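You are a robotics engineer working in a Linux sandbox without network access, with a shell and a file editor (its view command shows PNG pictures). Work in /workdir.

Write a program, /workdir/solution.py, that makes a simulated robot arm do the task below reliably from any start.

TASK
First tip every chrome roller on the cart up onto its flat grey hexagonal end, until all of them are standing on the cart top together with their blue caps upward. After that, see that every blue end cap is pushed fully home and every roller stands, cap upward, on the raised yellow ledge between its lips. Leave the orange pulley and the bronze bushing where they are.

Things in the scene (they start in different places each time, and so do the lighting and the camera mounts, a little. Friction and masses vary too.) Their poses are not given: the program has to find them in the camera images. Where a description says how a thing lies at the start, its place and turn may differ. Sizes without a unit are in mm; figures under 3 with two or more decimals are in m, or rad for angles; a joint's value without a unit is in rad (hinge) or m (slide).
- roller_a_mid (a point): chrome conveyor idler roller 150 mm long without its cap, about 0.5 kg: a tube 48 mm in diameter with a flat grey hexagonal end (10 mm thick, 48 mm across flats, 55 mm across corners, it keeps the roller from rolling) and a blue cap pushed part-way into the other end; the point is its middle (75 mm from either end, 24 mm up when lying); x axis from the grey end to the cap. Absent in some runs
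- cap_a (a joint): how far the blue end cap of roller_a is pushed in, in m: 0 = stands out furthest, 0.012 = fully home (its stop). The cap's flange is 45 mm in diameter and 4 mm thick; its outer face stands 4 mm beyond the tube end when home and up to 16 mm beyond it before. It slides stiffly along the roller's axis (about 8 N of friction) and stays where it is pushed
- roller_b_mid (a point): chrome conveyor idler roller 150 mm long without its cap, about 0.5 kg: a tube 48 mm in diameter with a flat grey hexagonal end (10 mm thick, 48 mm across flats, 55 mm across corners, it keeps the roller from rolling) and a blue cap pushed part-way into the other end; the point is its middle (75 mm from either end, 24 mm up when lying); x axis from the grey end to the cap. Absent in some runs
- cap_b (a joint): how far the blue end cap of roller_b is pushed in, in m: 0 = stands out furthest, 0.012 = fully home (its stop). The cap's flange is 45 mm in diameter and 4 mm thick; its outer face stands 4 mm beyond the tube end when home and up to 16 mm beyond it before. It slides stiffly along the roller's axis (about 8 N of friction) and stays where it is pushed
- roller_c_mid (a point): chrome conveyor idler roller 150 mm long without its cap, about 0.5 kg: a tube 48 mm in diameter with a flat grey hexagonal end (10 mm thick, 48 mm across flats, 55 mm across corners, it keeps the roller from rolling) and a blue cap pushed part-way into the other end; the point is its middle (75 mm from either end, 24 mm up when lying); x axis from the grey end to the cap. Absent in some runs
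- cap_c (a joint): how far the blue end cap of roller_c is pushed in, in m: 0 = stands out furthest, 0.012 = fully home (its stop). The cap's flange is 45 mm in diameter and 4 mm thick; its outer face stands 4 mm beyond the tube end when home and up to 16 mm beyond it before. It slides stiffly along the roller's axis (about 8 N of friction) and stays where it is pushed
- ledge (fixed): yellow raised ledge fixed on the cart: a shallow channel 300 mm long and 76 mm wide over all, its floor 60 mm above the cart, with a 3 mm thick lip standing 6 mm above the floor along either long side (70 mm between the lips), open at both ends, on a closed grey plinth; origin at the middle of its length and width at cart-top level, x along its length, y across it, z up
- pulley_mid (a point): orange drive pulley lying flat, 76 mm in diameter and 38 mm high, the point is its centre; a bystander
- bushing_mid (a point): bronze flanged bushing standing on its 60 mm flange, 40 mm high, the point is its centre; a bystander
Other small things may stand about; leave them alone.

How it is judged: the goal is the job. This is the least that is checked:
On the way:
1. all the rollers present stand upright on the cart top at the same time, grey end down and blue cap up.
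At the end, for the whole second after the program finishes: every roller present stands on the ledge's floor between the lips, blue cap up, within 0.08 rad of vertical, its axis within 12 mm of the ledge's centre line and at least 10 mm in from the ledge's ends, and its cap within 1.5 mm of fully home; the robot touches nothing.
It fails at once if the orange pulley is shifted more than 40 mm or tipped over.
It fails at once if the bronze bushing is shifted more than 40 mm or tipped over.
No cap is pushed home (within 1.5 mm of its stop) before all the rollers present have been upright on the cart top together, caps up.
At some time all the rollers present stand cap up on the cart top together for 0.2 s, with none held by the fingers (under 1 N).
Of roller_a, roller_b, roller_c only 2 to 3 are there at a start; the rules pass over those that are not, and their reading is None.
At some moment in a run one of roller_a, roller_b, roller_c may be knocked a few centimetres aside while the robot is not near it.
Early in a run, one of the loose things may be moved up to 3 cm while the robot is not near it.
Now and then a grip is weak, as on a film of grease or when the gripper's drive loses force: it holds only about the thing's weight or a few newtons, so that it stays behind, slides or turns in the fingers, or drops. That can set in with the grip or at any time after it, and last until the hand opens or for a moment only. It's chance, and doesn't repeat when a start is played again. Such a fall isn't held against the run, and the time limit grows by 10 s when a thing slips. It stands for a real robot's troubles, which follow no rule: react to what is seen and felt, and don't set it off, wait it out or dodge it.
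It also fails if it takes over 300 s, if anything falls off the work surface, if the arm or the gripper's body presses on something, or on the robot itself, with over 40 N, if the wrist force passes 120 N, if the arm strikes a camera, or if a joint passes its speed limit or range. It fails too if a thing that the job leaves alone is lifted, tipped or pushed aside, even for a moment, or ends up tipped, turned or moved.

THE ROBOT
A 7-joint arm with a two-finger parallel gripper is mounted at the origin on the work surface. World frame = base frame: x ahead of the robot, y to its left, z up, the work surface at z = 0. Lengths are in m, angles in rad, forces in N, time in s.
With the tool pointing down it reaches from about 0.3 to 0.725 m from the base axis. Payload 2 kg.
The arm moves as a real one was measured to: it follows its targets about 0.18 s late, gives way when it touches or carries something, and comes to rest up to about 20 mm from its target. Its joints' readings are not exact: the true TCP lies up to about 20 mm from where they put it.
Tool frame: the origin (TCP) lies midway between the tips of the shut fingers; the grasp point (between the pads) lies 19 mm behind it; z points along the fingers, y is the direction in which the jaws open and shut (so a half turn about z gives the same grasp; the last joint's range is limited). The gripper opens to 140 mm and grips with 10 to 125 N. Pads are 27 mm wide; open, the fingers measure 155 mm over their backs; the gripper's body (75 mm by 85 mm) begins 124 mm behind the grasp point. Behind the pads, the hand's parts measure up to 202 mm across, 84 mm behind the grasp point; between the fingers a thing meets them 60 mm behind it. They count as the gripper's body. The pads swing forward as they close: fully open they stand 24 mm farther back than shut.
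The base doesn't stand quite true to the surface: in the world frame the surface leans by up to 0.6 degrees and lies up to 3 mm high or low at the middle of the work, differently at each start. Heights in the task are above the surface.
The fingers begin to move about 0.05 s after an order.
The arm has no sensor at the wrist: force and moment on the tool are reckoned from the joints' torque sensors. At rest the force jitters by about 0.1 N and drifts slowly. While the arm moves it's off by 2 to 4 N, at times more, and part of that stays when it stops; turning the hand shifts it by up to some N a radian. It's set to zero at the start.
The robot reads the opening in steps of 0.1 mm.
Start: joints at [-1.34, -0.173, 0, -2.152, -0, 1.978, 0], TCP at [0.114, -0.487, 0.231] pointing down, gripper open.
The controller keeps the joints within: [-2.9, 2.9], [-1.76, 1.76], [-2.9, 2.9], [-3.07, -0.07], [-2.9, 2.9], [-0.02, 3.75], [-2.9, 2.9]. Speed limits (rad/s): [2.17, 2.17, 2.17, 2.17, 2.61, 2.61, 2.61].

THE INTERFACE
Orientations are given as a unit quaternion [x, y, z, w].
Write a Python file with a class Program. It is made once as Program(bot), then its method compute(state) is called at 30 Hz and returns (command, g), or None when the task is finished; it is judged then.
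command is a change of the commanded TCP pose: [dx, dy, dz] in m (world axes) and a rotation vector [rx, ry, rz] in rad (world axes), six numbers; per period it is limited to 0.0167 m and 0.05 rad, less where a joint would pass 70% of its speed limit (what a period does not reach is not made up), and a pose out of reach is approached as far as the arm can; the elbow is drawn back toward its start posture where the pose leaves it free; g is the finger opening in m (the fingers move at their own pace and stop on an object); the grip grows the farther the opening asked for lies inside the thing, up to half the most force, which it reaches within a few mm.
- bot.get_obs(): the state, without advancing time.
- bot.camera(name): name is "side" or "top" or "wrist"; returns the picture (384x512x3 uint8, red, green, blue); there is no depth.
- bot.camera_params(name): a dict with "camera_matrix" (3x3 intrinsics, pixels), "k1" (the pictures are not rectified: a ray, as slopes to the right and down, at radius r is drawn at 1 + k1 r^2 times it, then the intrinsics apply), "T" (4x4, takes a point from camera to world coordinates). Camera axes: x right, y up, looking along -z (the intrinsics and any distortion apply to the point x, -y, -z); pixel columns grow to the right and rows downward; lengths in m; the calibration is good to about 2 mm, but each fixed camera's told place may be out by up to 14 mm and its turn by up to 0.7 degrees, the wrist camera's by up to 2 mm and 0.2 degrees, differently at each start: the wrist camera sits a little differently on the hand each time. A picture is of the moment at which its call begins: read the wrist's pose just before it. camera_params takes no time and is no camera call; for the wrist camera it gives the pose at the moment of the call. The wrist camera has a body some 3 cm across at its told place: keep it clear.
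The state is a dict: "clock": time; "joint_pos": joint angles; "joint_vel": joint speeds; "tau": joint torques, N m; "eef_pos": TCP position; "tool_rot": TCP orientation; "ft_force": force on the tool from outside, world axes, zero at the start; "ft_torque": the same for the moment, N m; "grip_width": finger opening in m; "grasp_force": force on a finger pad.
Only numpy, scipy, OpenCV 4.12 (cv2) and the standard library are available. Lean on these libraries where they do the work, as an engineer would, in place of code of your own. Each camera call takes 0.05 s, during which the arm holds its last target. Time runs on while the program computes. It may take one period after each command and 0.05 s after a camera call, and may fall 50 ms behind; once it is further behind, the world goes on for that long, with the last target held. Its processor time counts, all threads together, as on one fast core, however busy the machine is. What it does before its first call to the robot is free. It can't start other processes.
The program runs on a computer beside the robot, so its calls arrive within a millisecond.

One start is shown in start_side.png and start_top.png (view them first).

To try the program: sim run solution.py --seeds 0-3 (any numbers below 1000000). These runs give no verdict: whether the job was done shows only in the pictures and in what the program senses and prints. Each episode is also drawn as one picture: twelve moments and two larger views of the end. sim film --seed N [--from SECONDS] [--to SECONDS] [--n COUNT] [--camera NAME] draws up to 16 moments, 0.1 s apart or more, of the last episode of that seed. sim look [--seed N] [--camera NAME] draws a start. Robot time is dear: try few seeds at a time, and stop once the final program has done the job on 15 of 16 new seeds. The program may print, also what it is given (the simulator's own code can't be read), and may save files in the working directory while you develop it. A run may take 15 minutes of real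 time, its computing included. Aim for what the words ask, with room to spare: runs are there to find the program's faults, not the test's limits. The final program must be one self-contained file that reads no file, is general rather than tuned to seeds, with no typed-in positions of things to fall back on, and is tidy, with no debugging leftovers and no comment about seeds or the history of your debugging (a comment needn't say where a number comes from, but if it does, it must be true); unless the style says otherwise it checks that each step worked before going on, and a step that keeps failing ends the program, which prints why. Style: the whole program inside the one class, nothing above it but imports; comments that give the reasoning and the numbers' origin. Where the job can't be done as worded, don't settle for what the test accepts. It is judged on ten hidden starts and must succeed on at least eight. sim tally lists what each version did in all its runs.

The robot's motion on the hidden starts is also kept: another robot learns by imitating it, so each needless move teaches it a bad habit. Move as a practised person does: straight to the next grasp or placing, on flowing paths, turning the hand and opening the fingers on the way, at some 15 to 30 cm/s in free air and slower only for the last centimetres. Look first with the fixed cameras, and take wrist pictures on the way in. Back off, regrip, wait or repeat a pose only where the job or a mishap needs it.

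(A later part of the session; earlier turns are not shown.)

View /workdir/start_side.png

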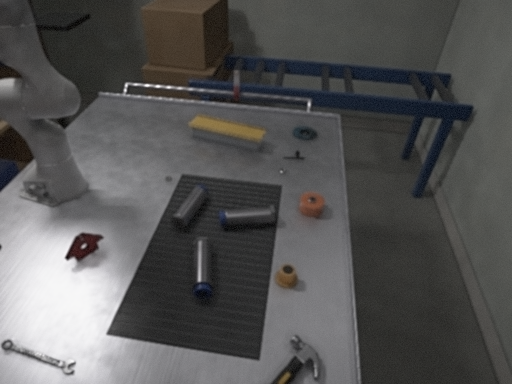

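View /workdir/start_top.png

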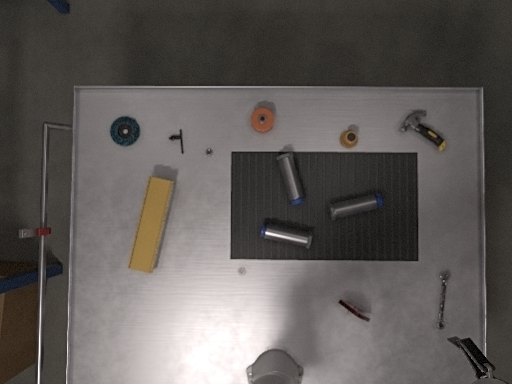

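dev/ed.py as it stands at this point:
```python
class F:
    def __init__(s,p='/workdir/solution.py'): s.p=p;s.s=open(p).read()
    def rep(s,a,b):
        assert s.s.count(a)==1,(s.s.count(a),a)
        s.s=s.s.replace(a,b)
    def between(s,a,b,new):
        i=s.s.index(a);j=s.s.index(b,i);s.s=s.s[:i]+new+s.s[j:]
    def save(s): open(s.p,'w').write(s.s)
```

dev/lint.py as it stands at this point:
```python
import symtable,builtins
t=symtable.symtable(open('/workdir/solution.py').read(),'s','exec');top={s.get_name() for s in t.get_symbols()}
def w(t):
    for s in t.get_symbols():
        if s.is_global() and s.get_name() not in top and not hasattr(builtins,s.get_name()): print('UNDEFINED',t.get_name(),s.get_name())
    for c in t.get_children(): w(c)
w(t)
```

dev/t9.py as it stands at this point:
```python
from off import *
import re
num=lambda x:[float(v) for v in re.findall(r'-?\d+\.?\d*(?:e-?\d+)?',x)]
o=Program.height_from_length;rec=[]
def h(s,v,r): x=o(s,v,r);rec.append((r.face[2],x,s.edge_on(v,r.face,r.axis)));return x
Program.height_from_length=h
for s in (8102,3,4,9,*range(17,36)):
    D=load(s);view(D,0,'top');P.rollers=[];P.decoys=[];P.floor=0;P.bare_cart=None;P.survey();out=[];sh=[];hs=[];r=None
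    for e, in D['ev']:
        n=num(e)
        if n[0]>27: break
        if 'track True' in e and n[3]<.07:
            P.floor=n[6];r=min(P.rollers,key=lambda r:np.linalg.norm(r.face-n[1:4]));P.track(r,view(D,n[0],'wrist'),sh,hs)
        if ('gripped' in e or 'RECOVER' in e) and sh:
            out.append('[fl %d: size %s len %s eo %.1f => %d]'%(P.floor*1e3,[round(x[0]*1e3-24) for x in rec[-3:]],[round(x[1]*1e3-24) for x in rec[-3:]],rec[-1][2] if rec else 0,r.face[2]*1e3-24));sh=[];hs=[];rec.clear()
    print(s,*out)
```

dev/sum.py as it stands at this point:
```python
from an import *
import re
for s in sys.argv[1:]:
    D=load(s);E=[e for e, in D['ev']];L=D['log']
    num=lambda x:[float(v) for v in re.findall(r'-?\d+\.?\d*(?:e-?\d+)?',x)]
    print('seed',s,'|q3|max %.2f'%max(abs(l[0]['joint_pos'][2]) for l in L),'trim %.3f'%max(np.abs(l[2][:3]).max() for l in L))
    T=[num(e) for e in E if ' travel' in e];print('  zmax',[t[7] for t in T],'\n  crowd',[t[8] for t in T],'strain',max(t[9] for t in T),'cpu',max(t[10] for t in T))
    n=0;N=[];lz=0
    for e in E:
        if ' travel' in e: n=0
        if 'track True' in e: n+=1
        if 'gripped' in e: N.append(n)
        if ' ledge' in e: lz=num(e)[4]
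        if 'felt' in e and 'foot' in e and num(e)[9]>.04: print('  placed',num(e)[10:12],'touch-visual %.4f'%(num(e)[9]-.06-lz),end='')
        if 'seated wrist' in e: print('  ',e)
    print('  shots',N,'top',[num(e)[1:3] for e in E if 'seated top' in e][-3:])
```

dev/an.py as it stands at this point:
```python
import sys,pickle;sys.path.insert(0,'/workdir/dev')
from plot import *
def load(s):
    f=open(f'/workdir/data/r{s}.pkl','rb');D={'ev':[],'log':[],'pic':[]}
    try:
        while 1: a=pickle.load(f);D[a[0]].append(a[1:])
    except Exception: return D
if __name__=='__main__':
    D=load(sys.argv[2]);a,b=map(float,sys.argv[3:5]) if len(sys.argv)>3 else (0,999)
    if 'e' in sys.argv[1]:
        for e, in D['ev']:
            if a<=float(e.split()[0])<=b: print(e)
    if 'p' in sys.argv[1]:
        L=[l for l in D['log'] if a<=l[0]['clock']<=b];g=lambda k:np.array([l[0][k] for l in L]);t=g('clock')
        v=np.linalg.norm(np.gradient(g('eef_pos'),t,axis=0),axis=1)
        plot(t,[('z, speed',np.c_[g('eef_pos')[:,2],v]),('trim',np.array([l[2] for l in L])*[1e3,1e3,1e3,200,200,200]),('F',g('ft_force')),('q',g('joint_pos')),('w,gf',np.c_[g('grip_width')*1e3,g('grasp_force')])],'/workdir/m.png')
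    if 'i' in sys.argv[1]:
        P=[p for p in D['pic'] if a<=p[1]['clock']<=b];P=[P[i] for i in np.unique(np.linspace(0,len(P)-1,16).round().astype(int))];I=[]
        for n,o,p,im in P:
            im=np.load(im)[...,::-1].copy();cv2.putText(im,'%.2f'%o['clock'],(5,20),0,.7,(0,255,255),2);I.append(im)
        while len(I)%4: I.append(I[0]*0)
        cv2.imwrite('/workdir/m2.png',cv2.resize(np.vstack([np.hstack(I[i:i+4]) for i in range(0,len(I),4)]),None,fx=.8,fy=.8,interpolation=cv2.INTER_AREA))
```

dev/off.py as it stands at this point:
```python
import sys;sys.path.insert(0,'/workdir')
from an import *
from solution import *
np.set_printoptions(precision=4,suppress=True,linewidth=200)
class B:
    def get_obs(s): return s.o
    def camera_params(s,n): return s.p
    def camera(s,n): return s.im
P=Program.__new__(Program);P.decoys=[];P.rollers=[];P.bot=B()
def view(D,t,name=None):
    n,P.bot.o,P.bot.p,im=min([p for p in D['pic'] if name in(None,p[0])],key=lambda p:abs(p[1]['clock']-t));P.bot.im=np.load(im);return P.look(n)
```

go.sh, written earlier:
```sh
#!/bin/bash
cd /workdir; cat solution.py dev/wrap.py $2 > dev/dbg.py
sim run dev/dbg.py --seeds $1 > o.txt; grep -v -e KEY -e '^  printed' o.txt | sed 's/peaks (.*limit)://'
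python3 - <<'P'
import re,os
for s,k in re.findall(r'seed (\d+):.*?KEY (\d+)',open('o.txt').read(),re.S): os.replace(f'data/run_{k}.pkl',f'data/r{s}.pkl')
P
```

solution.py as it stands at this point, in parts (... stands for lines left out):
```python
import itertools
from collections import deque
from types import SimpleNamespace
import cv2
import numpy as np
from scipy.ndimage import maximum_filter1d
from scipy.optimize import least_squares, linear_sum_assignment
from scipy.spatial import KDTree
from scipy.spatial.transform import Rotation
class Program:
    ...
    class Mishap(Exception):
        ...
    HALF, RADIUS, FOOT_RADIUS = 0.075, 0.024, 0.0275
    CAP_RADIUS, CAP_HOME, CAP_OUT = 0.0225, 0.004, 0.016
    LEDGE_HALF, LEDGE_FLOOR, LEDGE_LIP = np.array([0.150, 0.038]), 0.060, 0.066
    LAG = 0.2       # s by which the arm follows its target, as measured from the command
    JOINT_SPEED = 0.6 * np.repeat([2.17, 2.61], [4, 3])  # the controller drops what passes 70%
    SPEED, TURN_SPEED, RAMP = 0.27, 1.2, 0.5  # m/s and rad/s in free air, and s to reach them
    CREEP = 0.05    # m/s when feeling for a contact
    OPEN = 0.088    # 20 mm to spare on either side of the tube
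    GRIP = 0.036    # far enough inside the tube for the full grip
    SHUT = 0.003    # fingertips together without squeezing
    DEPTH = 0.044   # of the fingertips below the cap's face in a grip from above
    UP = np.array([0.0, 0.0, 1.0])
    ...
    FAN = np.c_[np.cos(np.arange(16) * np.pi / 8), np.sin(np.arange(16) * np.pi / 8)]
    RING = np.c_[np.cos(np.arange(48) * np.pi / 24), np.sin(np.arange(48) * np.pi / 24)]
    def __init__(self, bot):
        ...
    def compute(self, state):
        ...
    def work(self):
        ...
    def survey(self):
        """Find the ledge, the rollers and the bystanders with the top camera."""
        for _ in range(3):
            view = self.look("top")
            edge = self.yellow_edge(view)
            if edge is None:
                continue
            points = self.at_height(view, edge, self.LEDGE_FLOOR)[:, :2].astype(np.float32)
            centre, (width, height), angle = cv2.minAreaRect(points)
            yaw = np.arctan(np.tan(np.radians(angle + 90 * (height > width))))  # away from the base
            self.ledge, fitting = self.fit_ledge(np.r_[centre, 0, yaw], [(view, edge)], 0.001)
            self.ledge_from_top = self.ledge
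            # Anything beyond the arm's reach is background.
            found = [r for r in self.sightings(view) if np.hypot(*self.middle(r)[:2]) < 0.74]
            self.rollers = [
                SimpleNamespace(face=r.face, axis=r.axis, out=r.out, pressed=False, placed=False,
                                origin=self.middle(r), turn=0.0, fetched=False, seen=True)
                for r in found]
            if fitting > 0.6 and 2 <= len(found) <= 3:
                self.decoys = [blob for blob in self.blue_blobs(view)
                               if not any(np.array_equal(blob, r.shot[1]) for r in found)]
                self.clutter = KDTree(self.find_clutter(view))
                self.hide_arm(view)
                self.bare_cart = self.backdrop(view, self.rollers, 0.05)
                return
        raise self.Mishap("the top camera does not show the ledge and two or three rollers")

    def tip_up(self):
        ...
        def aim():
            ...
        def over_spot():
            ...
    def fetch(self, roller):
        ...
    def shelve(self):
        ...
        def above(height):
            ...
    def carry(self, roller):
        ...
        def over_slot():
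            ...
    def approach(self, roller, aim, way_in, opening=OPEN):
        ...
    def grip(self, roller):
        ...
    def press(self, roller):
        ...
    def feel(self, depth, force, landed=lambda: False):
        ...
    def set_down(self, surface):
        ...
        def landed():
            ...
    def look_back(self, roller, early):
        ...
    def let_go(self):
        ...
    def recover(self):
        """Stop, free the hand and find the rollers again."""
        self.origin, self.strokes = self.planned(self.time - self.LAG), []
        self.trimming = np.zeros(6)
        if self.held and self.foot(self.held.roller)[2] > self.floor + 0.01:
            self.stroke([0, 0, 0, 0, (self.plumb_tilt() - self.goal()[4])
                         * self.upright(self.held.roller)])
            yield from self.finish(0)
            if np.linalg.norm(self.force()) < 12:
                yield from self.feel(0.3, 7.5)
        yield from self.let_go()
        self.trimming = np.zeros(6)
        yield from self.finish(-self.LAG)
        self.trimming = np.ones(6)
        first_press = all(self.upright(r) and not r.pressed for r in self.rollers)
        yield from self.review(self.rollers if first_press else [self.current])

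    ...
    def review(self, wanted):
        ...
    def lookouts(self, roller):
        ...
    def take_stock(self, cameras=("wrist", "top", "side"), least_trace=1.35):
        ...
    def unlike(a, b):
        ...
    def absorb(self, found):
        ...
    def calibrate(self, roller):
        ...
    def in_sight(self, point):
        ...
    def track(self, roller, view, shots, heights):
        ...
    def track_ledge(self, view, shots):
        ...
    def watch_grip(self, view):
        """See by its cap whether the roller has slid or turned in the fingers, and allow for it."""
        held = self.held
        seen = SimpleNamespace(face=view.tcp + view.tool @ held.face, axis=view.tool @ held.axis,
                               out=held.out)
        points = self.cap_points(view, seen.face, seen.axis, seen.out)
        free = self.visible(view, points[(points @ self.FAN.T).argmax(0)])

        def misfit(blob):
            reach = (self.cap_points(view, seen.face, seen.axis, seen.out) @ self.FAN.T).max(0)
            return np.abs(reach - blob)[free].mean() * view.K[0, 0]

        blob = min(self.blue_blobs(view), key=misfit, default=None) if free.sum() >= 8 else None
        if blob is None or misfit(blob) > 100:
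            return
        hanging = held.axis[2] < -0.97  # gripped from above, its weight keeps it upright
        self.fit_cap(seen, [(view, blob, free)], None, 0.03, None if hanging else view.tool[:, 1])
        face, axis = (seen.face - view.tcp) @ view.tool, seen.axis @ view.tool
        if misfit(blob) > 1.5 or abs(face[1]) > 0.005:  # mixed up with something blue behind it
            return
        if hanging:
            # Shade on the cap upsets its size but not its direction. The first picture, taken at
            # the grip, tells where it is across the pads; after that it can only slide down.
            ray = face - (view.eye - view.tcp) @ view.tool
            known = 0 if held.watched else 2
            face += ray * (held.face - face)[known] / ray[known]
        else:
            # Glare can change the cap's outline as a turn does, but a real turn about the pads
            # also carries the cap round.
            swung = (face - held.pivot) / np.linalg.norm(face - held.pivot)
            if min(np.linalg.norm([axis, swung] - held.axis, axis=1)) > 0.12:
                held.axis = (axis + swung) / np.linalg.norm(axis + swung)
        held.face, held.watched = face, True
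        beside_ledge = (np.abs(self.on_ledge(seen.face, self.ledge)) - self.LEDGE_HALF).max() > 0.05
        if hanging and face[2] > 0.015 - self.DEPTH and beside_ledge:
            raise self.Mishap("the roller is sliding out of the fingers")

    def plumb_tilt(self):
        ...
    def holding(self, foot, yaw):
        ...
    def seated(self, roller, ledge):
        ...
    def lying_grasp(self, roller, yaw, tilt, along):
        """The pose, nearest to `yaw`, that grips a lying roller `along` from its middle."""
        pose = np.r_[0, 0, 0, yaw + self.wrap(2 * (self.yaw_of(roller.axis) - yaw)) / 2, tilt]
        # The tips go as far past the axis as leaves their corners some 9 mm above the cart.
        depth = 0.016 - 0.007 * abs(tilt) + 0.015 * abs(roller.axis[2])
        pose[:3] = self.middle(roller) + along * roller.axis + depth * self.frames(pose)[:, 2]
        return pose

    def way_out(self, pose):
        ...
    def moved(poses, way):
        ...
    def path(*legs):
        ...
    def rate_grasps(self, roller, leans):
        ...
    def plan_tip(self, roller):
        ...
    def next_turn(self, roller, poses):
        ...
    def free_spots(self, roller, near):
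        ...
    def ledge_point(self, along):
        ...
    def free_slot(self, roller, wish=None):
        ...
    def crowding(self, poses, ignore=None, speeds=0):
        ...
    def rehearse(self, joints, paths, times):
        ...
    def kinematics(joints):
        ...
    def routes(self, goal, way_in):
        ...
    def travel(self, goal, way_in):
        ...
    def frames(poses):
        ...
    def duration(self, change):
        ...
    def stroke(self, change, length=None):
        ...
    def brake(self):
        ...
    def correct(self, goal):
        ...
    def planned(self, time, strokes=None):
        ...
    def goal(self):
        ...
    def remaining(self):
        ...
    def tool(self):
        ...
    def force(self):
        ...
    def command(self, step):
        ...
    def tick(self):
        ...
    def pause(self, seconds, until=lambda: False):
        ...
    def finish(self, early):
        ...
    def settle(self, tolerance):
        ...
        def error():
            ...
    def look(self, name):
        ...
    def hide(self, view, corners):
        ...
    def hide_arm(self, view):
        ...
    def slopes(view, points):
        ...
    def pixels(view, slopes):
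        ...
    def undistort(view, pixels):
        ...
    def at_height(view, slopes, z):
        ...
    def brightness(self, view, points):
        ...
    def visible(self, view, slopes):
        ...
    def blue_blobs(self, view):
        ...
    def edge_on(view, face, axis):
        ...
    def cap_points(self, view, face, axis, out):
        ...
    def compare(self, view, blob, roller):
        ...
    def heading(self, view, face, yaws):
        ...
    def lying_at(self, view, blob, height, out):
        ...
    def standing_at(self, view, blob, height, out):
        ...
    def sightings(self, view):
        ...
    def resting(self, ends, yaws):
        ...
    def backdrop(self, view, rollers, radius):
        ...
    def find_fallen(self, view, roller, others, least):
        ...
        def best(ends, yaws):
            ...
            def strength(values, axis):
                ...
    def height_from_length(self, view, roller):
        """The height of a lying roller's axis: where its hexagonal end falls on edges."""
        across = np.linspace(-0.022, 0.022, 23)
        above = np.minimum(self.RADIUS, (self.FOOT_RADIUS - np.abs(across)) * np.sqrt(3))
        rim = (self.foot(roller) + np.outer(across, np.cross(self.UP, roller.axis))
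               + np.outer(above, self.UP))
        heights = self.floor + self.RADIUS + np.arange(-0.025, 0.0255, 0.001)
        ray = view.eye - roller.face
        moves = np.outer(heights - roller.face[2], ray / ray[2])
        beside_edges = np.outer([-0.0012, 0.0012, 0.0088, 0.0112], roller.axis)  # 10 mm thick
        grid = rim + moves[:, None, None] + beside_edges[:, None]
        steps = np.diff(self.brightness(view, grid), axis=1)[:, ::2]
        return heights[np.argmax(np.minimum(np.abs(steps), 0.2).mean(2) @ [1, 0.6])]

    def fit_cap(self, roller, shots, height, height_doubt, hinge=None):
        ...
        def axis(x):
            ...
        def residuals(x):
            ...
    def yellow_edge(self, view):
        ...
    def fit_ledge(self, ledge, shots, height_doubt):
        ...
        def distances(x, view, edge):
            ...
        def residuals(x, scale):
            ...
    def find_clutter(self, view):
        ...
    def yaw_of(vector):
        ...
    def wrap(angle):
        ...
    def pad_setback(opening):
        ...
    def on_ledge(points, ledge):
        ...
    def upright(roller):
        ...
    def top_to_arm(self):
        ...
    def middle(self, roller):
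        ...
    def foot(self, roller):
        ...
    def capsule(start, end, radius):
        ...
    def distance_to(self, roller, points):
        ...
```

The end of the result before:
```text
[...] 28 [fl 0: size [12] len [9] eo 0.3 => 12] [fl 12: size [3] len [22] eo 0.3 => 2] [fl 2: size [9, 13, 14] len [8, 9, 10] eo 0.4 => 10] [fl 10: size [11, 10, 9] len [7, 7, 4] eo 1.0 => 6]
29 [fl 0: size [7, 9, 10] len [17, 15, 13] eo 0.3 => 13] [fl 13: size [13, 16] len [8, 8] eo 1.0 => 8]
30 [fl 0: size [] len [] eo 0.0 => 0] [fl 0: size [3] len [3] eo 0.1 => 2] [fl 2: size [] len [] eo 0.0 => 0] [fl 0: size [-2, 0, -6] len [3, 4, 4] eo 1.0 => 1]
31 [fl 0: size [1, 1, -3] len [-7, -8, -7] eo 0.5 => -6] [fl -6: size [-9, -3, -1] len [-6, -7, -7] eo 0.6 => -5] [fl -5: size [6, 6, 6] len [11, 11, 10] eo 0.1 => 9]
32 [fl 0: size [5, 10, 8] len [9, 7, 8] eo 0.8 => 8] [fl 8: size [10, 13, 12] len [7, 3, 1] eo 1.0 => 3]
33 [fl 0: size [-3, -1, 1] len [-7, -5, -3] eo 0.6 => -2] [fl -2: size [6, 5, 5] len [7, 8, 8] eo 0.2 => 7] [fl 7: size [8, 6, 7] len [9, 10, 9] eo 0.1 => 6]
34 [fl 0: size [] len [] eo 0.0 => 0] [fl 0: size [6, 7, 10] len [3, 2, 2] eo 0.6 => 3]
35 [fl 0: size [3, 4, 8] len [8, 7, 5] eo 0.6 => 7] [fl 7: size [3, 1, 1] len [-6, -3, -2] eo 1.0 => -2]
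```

```bash
cd /workdir/dev && python3 - <<'E'
from ed import F
f=F()
f.rep("""        heights = self.floor + self.RADIUS + np.arange(-0.025, 0.0255, 0.001)
        ray = view.eye - roller.face
        moves = np.outer(heights - roller.face[2], ray / ray[2])
""","""        # Only near the height that the cap's size gave, or one edge may be taken for the other.
        rises = np.arange(-0.011, 0.0135, 0.001)
        ray = view.eye - roller.face
        moves = np.outer(rises, ray / ray[2])
""")
f.rep("""        return heights[np.argmax(np.minimum(np.abs(steps), 0.2).mean(2) @ [1, 0.6])]
""","""        scores = np.minimum(np.abs(steps), 0.2).mean(2) @ [1, 0.6] - 200 * rises ** 2
        return roller.face[2] + rises[scores.argmax()]
""")
f.rep("""depth * self.frames(pose)[:, 2]
        return pose""","""depth * self.frames(pose)[:, 2]
        pose[2] = max(pose[2], roller.lowest_grasp)
        return pose""")
f.rep("turn=0.0, fetched=False, seen=True)","turn=0.0, fetched=False, seen=True,\n                                lowest_grasp=-np.inf)")
f.rep("""        self.trimming = np.zeros(6)
        if self.held and self.foot""","""        self.trimming = np.zeros(6)
        height = self.state["eef_pos"][2]
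        if self.force()[2] > 10 and height < self.floor + 0.02:  # the fingertips have met the cart
            self.current.lowest_grasp = height + 0.01
        if self.held and self.foot""")
f.save()
E
python3 lint.py; python3 t9.py | head -8; cd ..; dev/go.sh 100-103; python3 dev/sum.py 100 101 102 103
```

```text
8102 [fl 0: size [-3, -2, -3] len [-8, -7, -5] eo 0.6 => -6] [fl 0: size [-12, -11, -9] len [-22, -6, -20] eo 0.6 => -17] [fl 0: size [-1, 0, 2] len [-7, -6, -5] eo 0.6 => -3]
3 [fl 0: size [-1, 0, 4] len [1, 0, -1] eo 0.6 => 1] [fl 1: size [] len [] eo 0.0 => -2] [fl -2: size [0, 4, 10] len [3, 3, 4] eo 0.7 => 5]
4 [fl 0: size [4, 4, 9] len [5, 8, 9] eo 0.6 => 8] [fl 9: size [] len [] eo 0.0 => 3] [fl 3: size [9, 7, 4] len [11, 13, 11] eo 1.0 => 10]
9 [fl 0: size [-1, -2, -6] len [-6, -5, -5] eo 0.6 => -5] [fl -5: size [3, 1, -5] len [-4, -3, -3] eo 0.7 => -3] [fl -3: size [2, 1, 0] len [11, 11, 12] eo 1.0 => 10]
17 [fl 0: size [] len [] eo 0.0 => 2] [fl 2: size [] len [] eo 0.0 => 1] [fl 1: size [7, 7, 6] len [2, 1, 0] eo 0.7 => 1] [fl 2: size [8, 5, 1] len [2, 1, 2] eo 0.8 => 1]
18 [fl 0: size [] len [] eo 0.0 => 3] [fl 3: size [] len [] eo 0.0 => 5] [fl 5: size [11, 11, 12] len [19, 19, 16] eo 1.0 => 18]
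19 [fl 0: size [3, 5, 10] len [11, 9, 8] eo 0.6 => 9] [fl 9: size [6, 2, -3] len [6, 4, 2] eo 0.3 => 1]
20 [fl 0: size [9, 9, 10] len [1, 1, 1] eo 0.4 => 4] [fl 4: size [0, 1, 1] len [4, 4, 4] eo 0.6 => 2]
seed 100: ran (58.92 s, 0.05 s of it while the program computed)
   {'wrist_N': 24.65, 'joint_speed': 0.61}
    Done: 3 rollers stand on the ledge with their caps home
seed 101: ran (40.4 s)
   {'wrist_N': 25.04, 'joint_speed': 0.63}
    Done: 2 rollers stand on the ledge with their caps home
seed 102: ran (42.78 s, 0.13 s of it while the program computed)
   {'wrist_N': 24.65, 'joint_speed': 0.64}
    Done: 2 rollers stand on the ledge with their caps home
seed 103: ran (41.43 s, 0.07 s of it while the program computed)
   {'wrist_N': 23.83, 'joint_speed': 0.62}
    Done: 2 rollers stand on the ledge with their caps home
seed 100 drawn, picture: /workdir/pics/film_77_100.png
seed 101 drawn, picture: /workdir/pics/film_77_101.png
seed 102 drawn, picture: /workdir/pics/film_77_102.png
seed 103 drawn, picture: /workdir/pics/film_77_103.png
4 run
seed 100 |q3|max 0.47 trim 0.009
  zmax [0.229, 0.106, 0.199, 0.102, 0.14, 0.092, 0.229, 0.224, 0.257, 0.225, 0.258, 0.225] 
  crowd [0.0, 0.0, 0.0, 0.0, 0.0, 0.0, 0.1, 0.0, 0.1, 0.1, 0.0, 0.0] strain 2.0 cpu 0.083
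  placed [0.0645, 0.0015] touch-visual 0.0002   32.12 seated wrist [0.0664 0.0067] 0.2142
  placed [-0.0107, 0.0011] touch-visual 0.0042   43.30 seated wrist [-0.0101  0.0035] 0.2182
  placed [-0.0902, -0.0006] touch-visual 0.0033   56.65 seated wrist [-0.0902 -0.0008] 0.2173
  shots [4, 6, 6, 6, 4, 5] top [[0.0784, 0.0065], [-0.0049, 0.0079], [0.0784, 0.0072]]
seed 101 |q3|max 0.56 trim 0.008
  zmax [0.229, 0.105, 0.131, 0.108, 0.222, 0.223, 0.253, 0.222] 
  crowd [0.0, 0.0, 0.0, 0.0, 0.0, 0.0, 0.0, 0.0] strain 2.5 cpu 0.057
  placed [-0.0158, 0.0018] touch-visual -0.0022   26.00 seated wrist [-0.014   0.0015] 0.2118
  placed [-0.0942, 0.0018] touch-visual -0.0027   38.13 seated wrist [-0.0985 -0.0028] 0.2113
  shots [6, 3, 5, 4] top [[-0.0094, 0.0007], [-0.0095, 0.0004]]
seed 102 |q3|max 0.49 trim 0.010
  zmax [0.229, 0.095, 0.209, 0.097, 0.216, 0.222, 0.261, 0.221] 
  crowd [0.0, 0.0, 0.0, 0.0, 0.0, 0.0, 0.0, 0.0] strain 5.9 cpu 0.121
  placed [-0.0136, 0.004] touch-visual 0.0041   27.87 seated wrist [-0.0134  0.0037] 0.2181
  placed [-0.0939, 0.0028] touch-visual 0.0035   40.52 seated wrist [-0.0928 -0.0004] 0.2175
  shots [6, 5, 3, 5] top [[-0.0093, 0.0046], [-0.0093, 0.0045]]
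seed 103 |q3|max 0.82 trim 0.009
  zmax [0.229, 0.1, 0.136, 0.112, 0.218, 0.222, 0.259, 0.222] 
  crowd [0.0, 0.0, 0.0, 0.0, 0.0, 0.0, 0.0, 0.0] strain 3.2 cpu 0.098
  placed [-0.0104, -0.0012] touch-visual 0.0037   26.23 seated wrist [-0.0092 -0.0084] 0.2178
  placed [-0.0926, 0.0023] touch-visual 0.0064   39.17 seated wrist [-0.0949 -0.004 ] 0.2204
  shots [4, 2, 4, 4] top [[-0.0061, -0.008], [-0.0068, -0.009]]
```

```bash
cd /workdir/dev && python3 an.py e 103 21 27 | cut -c1-160; cat > t10.py <<'E'
from off import *
import re
num=lambda x:[float(v) for v in re.findall(r'-?\d+\.?\d*(?:e-?\d+)?',x)]
I=[]
for s in (103,31):
  D=load(s)
  for e, in D['ev']:
    n=num(e)
    if ' held' in e: h=n
    if ' ledge' in e: lg=np.array(n[2:6])
    if 'seated wrist' in e:
      for t in (h[0],n[0]):
        v=view(D,t,'wrist');im=cv2.resize(v.rgb[100:300,190:350,::-1],None,fx=2.8,fy=2.8,interpolation=cv2.INTER_CUBIC)
        q=lambda p:((P.pixels(v,P.slopes(v,p))-[190,100]+.5)*2.8).astype(np.int32)
        if t==h[0]:
            f=np.array(h[1:4])-.154*np.array(h[4:7]);a=np.arange(6)*np.pi/3
            cv2.polylines(im,[q(v.tcp+(f+.0275*np.c_[np.cos(a),np.sin(a),0*a])@v.tool.T)],True,(0,255,0))
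        P.ledge=lg
        for sg in(-1,1): cv2.polylines(im,[q(P.ledge_point(np.linspace(-.15,.15,9))+[-sg*.038*np.sin(lg[3]),sg*.038*np.cos(lg[3]),.006])],False,(0,0,255))
        I.append(im)
cv2.imwrite('../m2.png',np.vstack([np.hstack(I[:4]),np.hstack(I[4:8])]))
E
python3 t10.py
```

View /workdir/m2.png

```text
21.08 gripped 0.045815999999999996 63 F [-0.7343  2.0428 -1.3439]
21.08   held [ 0.0009 -0.0015 -0.0439] [-0.0076 -0.     -1.    ] 
21.67   held [ 0.0009 -0.0014 -0.0439] [-0.0076 -0.     -1.    ] 
21.67 travel [0.4298 0.3884 0.1927 0.1892 0.0076] T 2.3 zmax 0.222 crowd 0.0 strain 0.6 cpu 0.020
21.88   held [ 0.0009 -0.0014 -0.044 ] [-0.0076 -0.     -1.    ] 
22.55 stock unseen 0 [0.4914 0.0545 0.2571 0.9999] [ 0.579  -0.2414  0.1788  1.    ]
22.85   held [ 0.0009 -0.0011 -0.0437] [-0.0076 -0.     -1.    ] 
22.85   ledge 1 [0.4564 0.3868 0.0035 0.1837]
23.20   held [ 0.0009 -0.0012 -0.0439] [-0.0076 -0.     -1.    ] 
23.20   ledge 2 [0.4564 0.3909 0.0034 0.1766]
23.52   held [ 0.0009 -0.0012 -0.0442] [-0.0076 -0.     -1.    ] 
23.52   ledge 3 [0.456  0.3942 0.0001 0.1727]
23.87   held [ 0.0009 -0.0011 -0.0435] [-0.0076 -0.     -1.    ] 
23.87   ledge 4 [0.4564 0.3951 0.001  0.1708]
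24.68 feel err [-0.0006 -0.0027  0.    ] q [ 0.37  0.14  0.38 -1.88 -0.06  1.99  0.6 ]
25.42 felt [0.4448 0.3919 0.1752] F [-1.7798  0.5046  2.0911] foot [0.4464 0.3922 0.0647] [-0.0104 -0.0012] [-0.0047  0.0086  1.    ]
25.85   track True [0.4484 0.3829 0.2131] 0.0 0.004 floor 0.0036 [] 16
26.23   track True [0.4487 0.3852 0.2111] 0.0 0.004 floor 0.0036 [] 16
26.23 seated wrist [-0.0092 -0.0084] 0.2178
26.45 stock unseen 0 [0.4487 0.3852 0.2187 1.    ] [ 0.6154 -0.2624  0.1696  1.    ]
26.45 travel [ 0.6154 -0.2624  0.1846  0.3803  0.    ] T 3.2 zmax 0.259 crowd 0.0 strain 0.7 cpu 0.020
```

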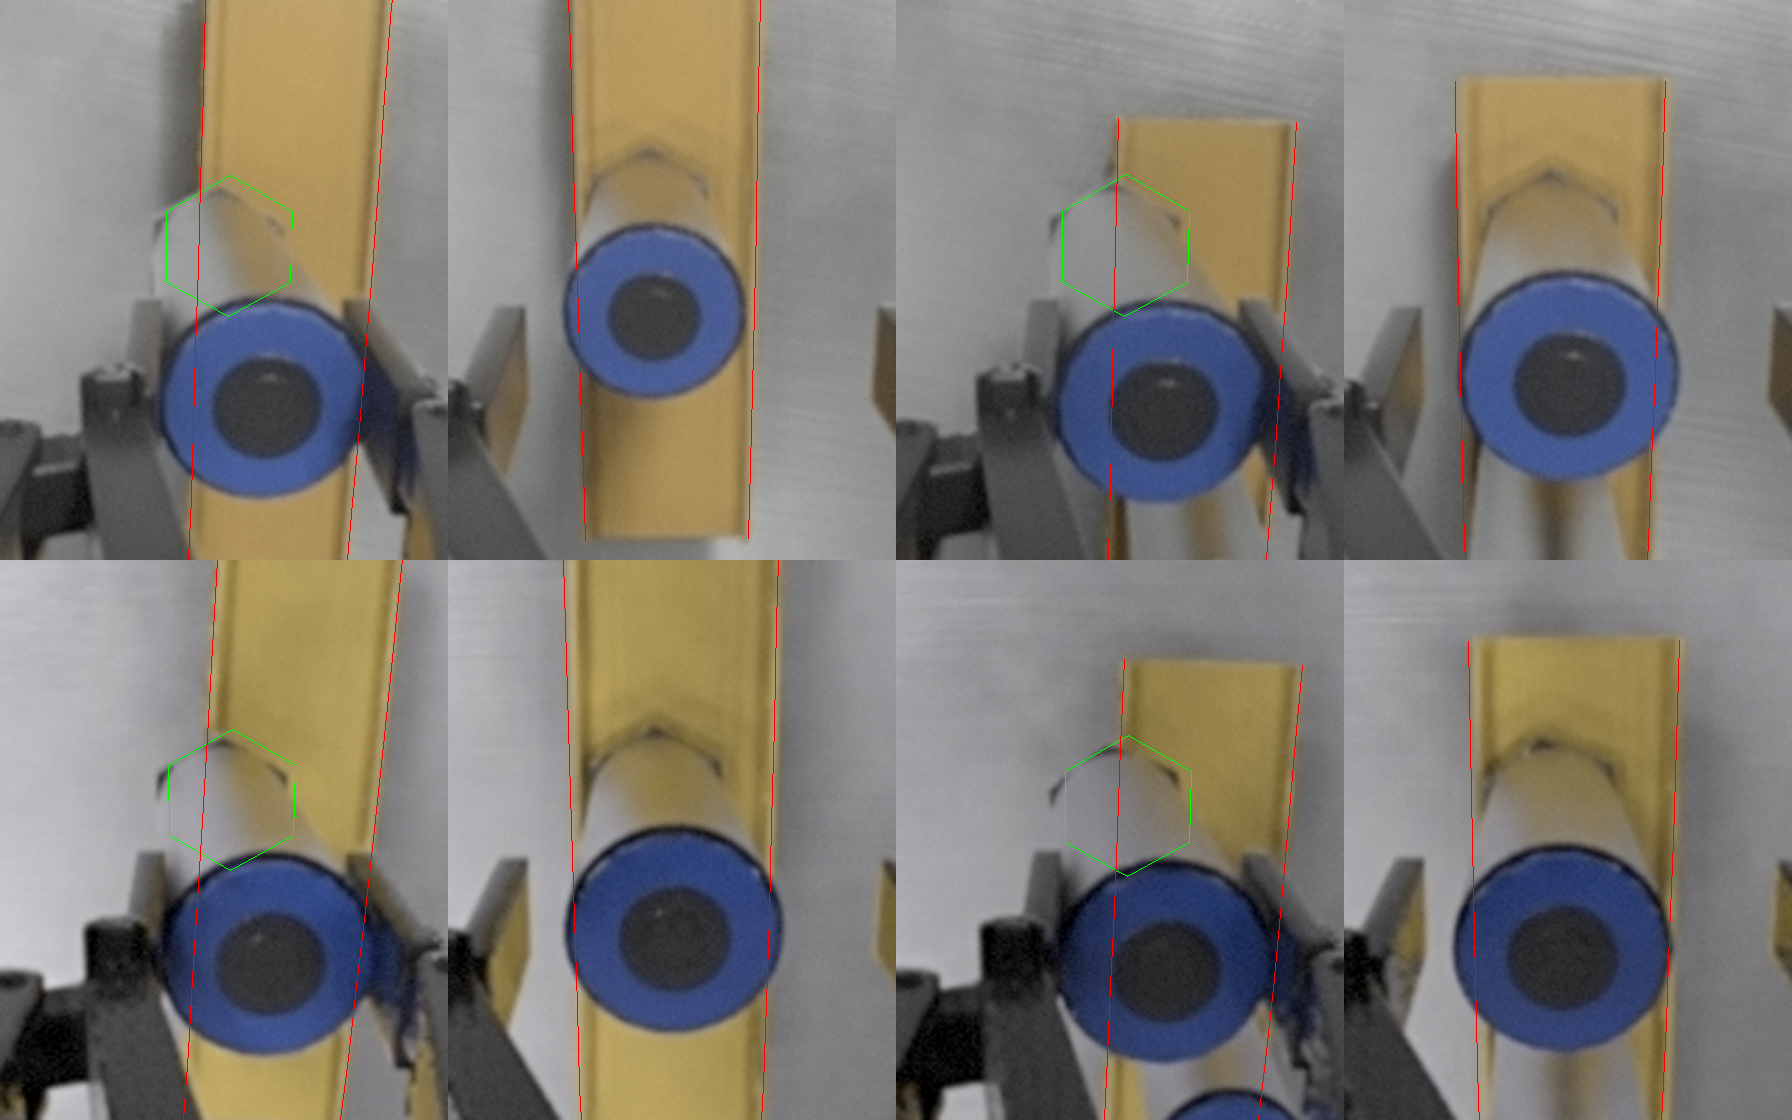

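```bash
cd /workdir/dev && python3 - <<'E'
from ed import F
f=F()
f.rep("        held.face, held.watched = face, True\n","        held.face, held.watched = face * [1, 0, 1], True  # the jaws keep it centred\n")
f.save()
E
python3 lint.py; cd ..; awk 'length>100' solution.py; md5sum solution.py; sim run solution.py --seeds 200-203 | sed 's/peaks (.*limit)://'
```

```text
09f23a96030f3fae6104bfdc95b17556  solution.py
seed 200: ran (41.23 s, 0.09 s of it while the program computed)
   {'wrist_N': 23.49, 'joint_speed': 0.62}
  printed:
    Done: 2 rollers stand on the ledge with their caps home
seed 201: ran (44.57 s, 0.07 s of it while the program computed)
   {'wrist_N': 25.3, 'joint_speed': 0.65}
  printed:
    5.1 s: the roller slipped out of the fingers; trying again
    Done: 2 rollers stand on the ledge with their caps home
seed 202: ran (39.22 s)
   {'wrist_N': 21.51, 'joint_speed': 0.61}
  printed:
    Done: 2 rollers stand on the ledge with their caps home
seed 203: ran (43.5 s, 0.17 s of it while the program computed)
   {'wrist_N': 24.4, 'joint_speed': 0.63}
  printed:
    Done: 2 rollers stand on the ledge with their caps home
seed 200 drawn, picture: /workdir/pics/film_81_200.png
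seed 201 drawn, picture: /workdir/pics/film_81_201.png
seed 202 drawn, picture: /workdir/pics/film_81_202.png
seed 203 drawn, picture: /workdir/pics/film_81_203.png
4 run
```

```bash
cd /workdir && cat > dev/ends.py <<'E'
import sys,glob,os,subprocess,cv2,numpy as np
R=[]
for s in sys.argv[1:]:
    im=cv2.imread(max(glob.glob(f'pics/film_*_{s}.png'),key=os.path.getmtime))
    o=subprocess.run(['sim','look','--seed',s,'--camera','top'],capture_output=True,text=True).stdout
    st=cv2.resize(cv2.imread([w for w in o.split() if w.endswith('.png')][0]),(600,450),interpolation=cv2.INTER_AREA)
    end=im[675:,600:];g=lambda a:(lambda x:x/np.median(x))(cv2.GaussianBlur(cv2.cvtColor(a,6),(3,3),0).astype(np.float32)+8)
    d=cv2.cvtColor(np.clip(128+150*np.log(g(end)/g(st)),0,255).astype(np.uint8),8)
    row=np.hstack([cv2.resize(im[450:675,900:],(600,450),interpolation=cv2.INTER_CUBIC)[:,100:500],im[675:,120:480],end[:,40:570],d[:,40:570]]);cv2.putText(row,s,(5,30),0,1,(0,255,255),2);R.append(row)
cv2.imwrite('m2.png',np.vstack(R))
E
python3 dev/ends.py 200 201 202 203
```

View /workdir/m2.png

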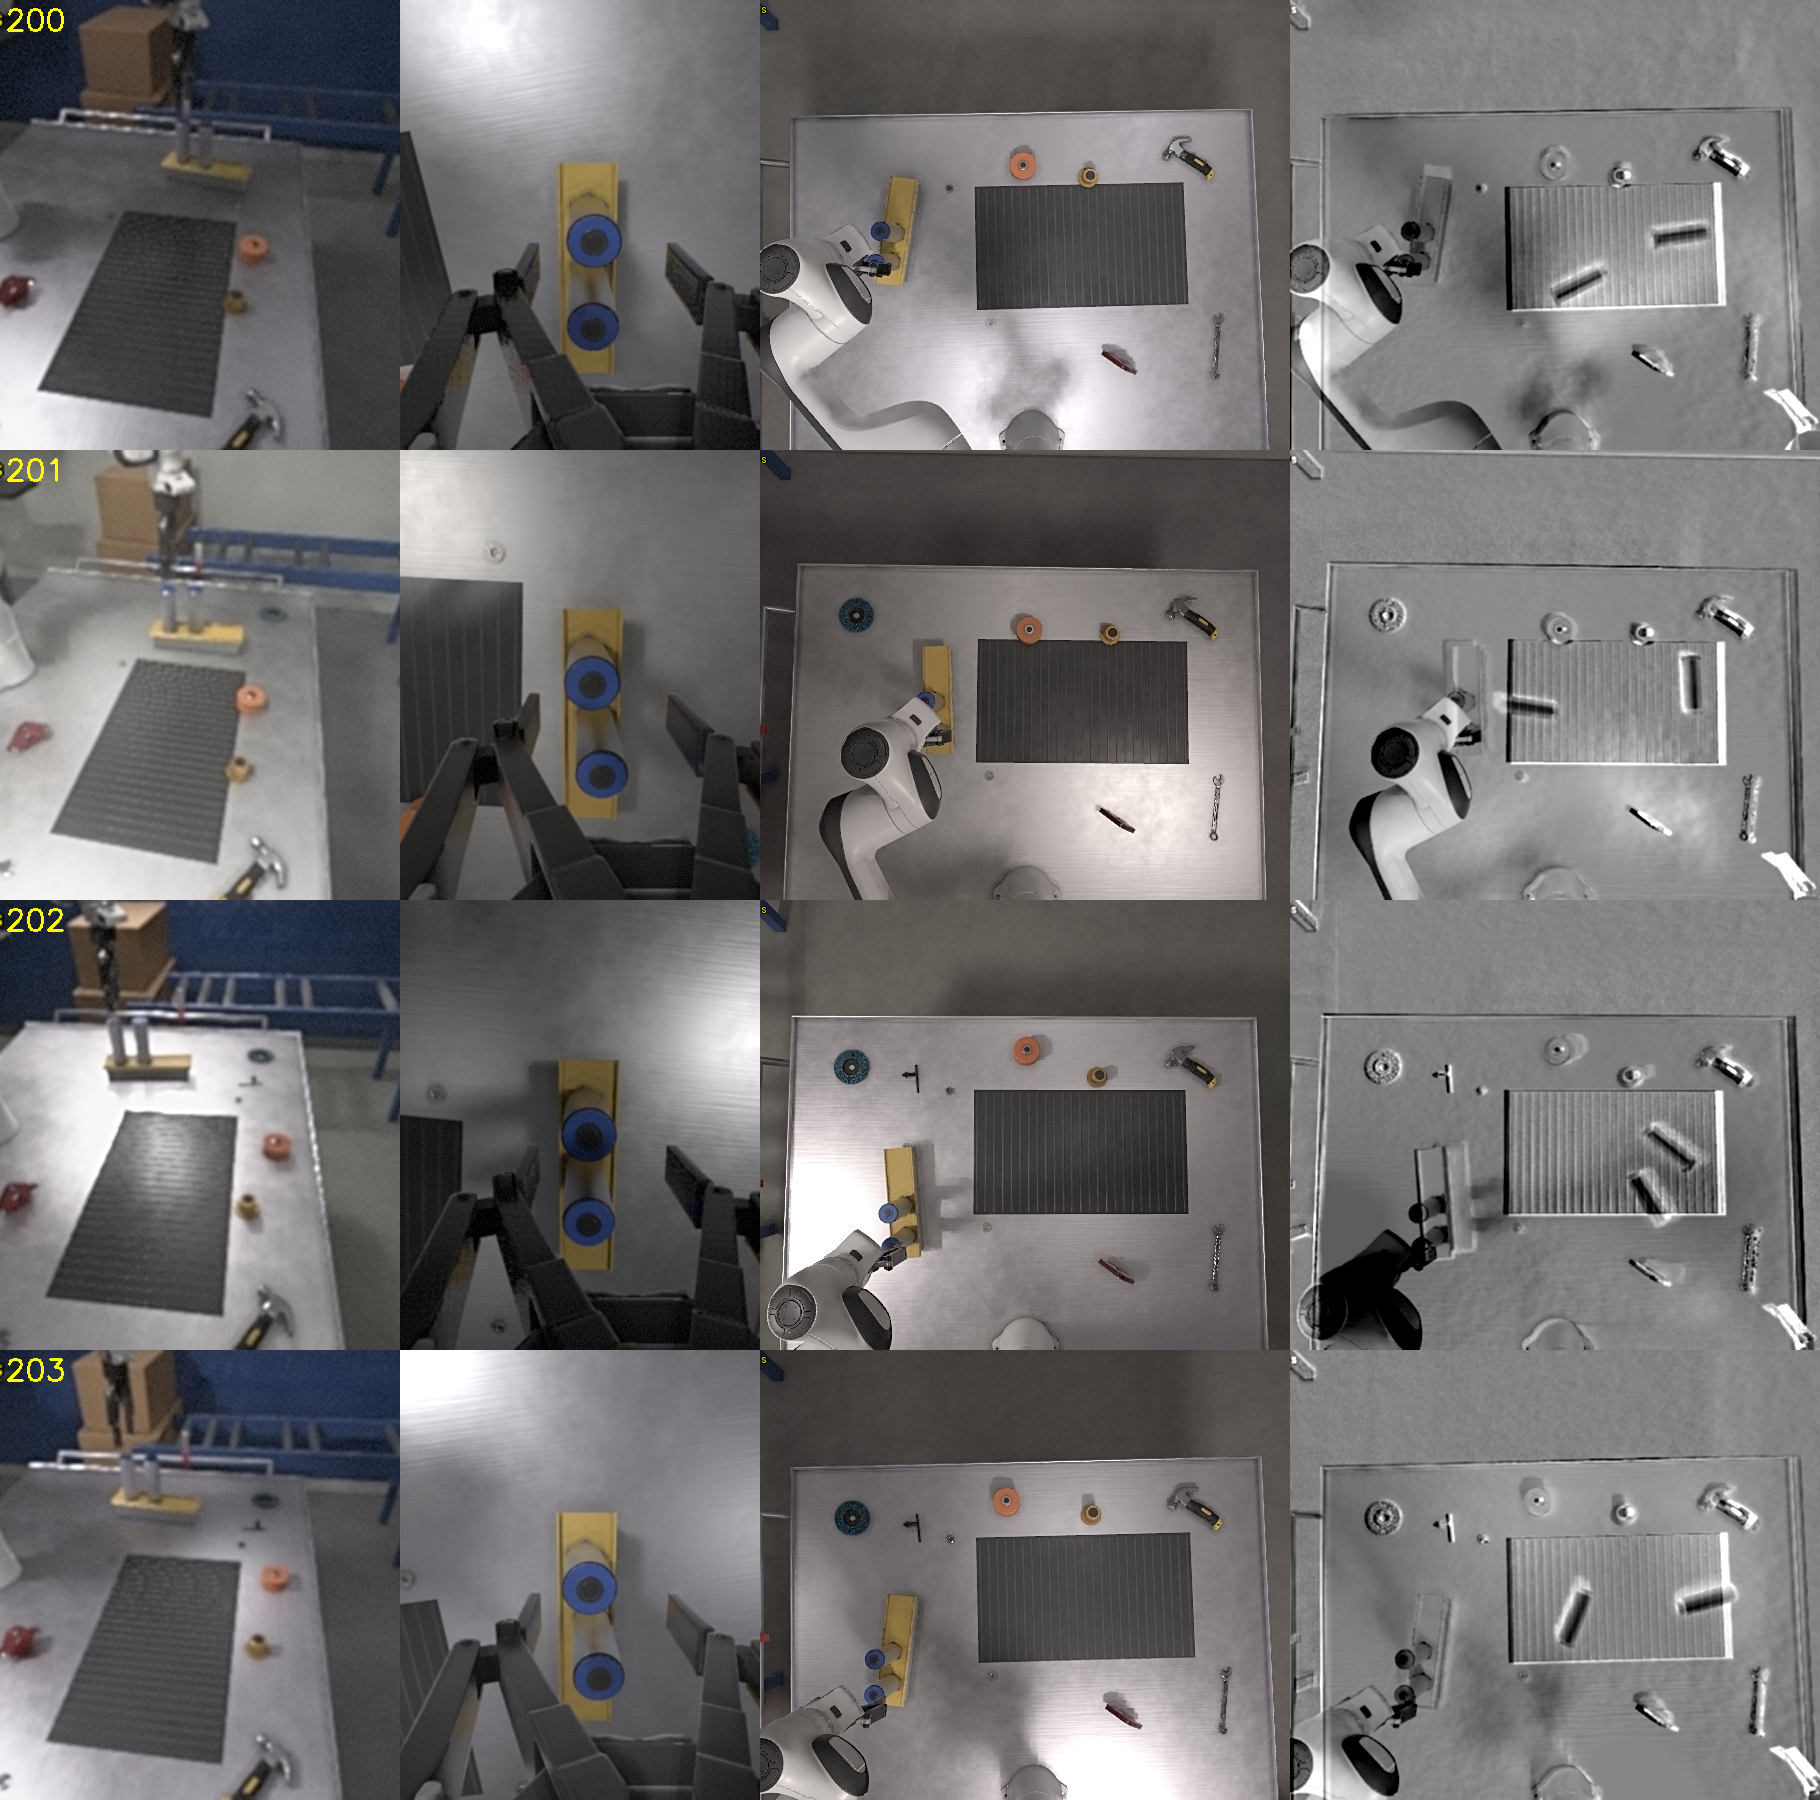

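```bash
cd /workdir && python3 - <<'E'
s=open('dev/ends.py').read()
s=s.replace("    d=cv2.cvtColor(np.clip","""    sf=cv2.SIFT_create();(ka,da),(kb,db)=[sf.detectAndCompute(x,None) for x in (st,end)];m=cv2.BFMatcher(crossCheck=True).match(da,db)
    A,_=cv2.estimateAffine2D(np.float32([ka[x.queryIdx].pt for x in m]),np.float32([kb[x.trainIdx].pt for x in m]),ransacReprojThreshold=2);st=cv2.warpAffine(st,A,(600,450))
    d=cv2.cvtColor(np.clip""")
open('dev/ends.py','w').write(s)
E
sim run solution.py --seeds 204-207 | sed 's/peaks (.*limit)://' | grep -v drawn; python3 dev/ends.py 204 205 206 207
```

View /workdir/m2.png

```text
seed 204: ran (37.25 s)
   {'wrist_N': 25.44, 'joint_speed': 0.62}
  printed:
    Done: 2 rollers stand on the ledge with their caps home
seed 205: ran (61.98 s, 0.33 s of it while the program computed)
   {'wrist_N': 23.54, 'joint_speed': 0.64}
  printed:
    Done: 3 rollers stand on the ledge with their caps home
seed 206: ran (58.67 s, 0.05 s of it while the program computed)
   {'wrist_N': 23.89, 'joint_speed': 0.59}
  printed:
    Done: 3 rollers stand on the ledge with their caps home
seed 207: ran (71.93 s, 0.05 s of it while the program computed)
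   {'wrist_N': 25.82, 'joint_speed': 0.64}
  printed:
    Done: 3 rollers stand on the ledge with their caps home
4 run
```

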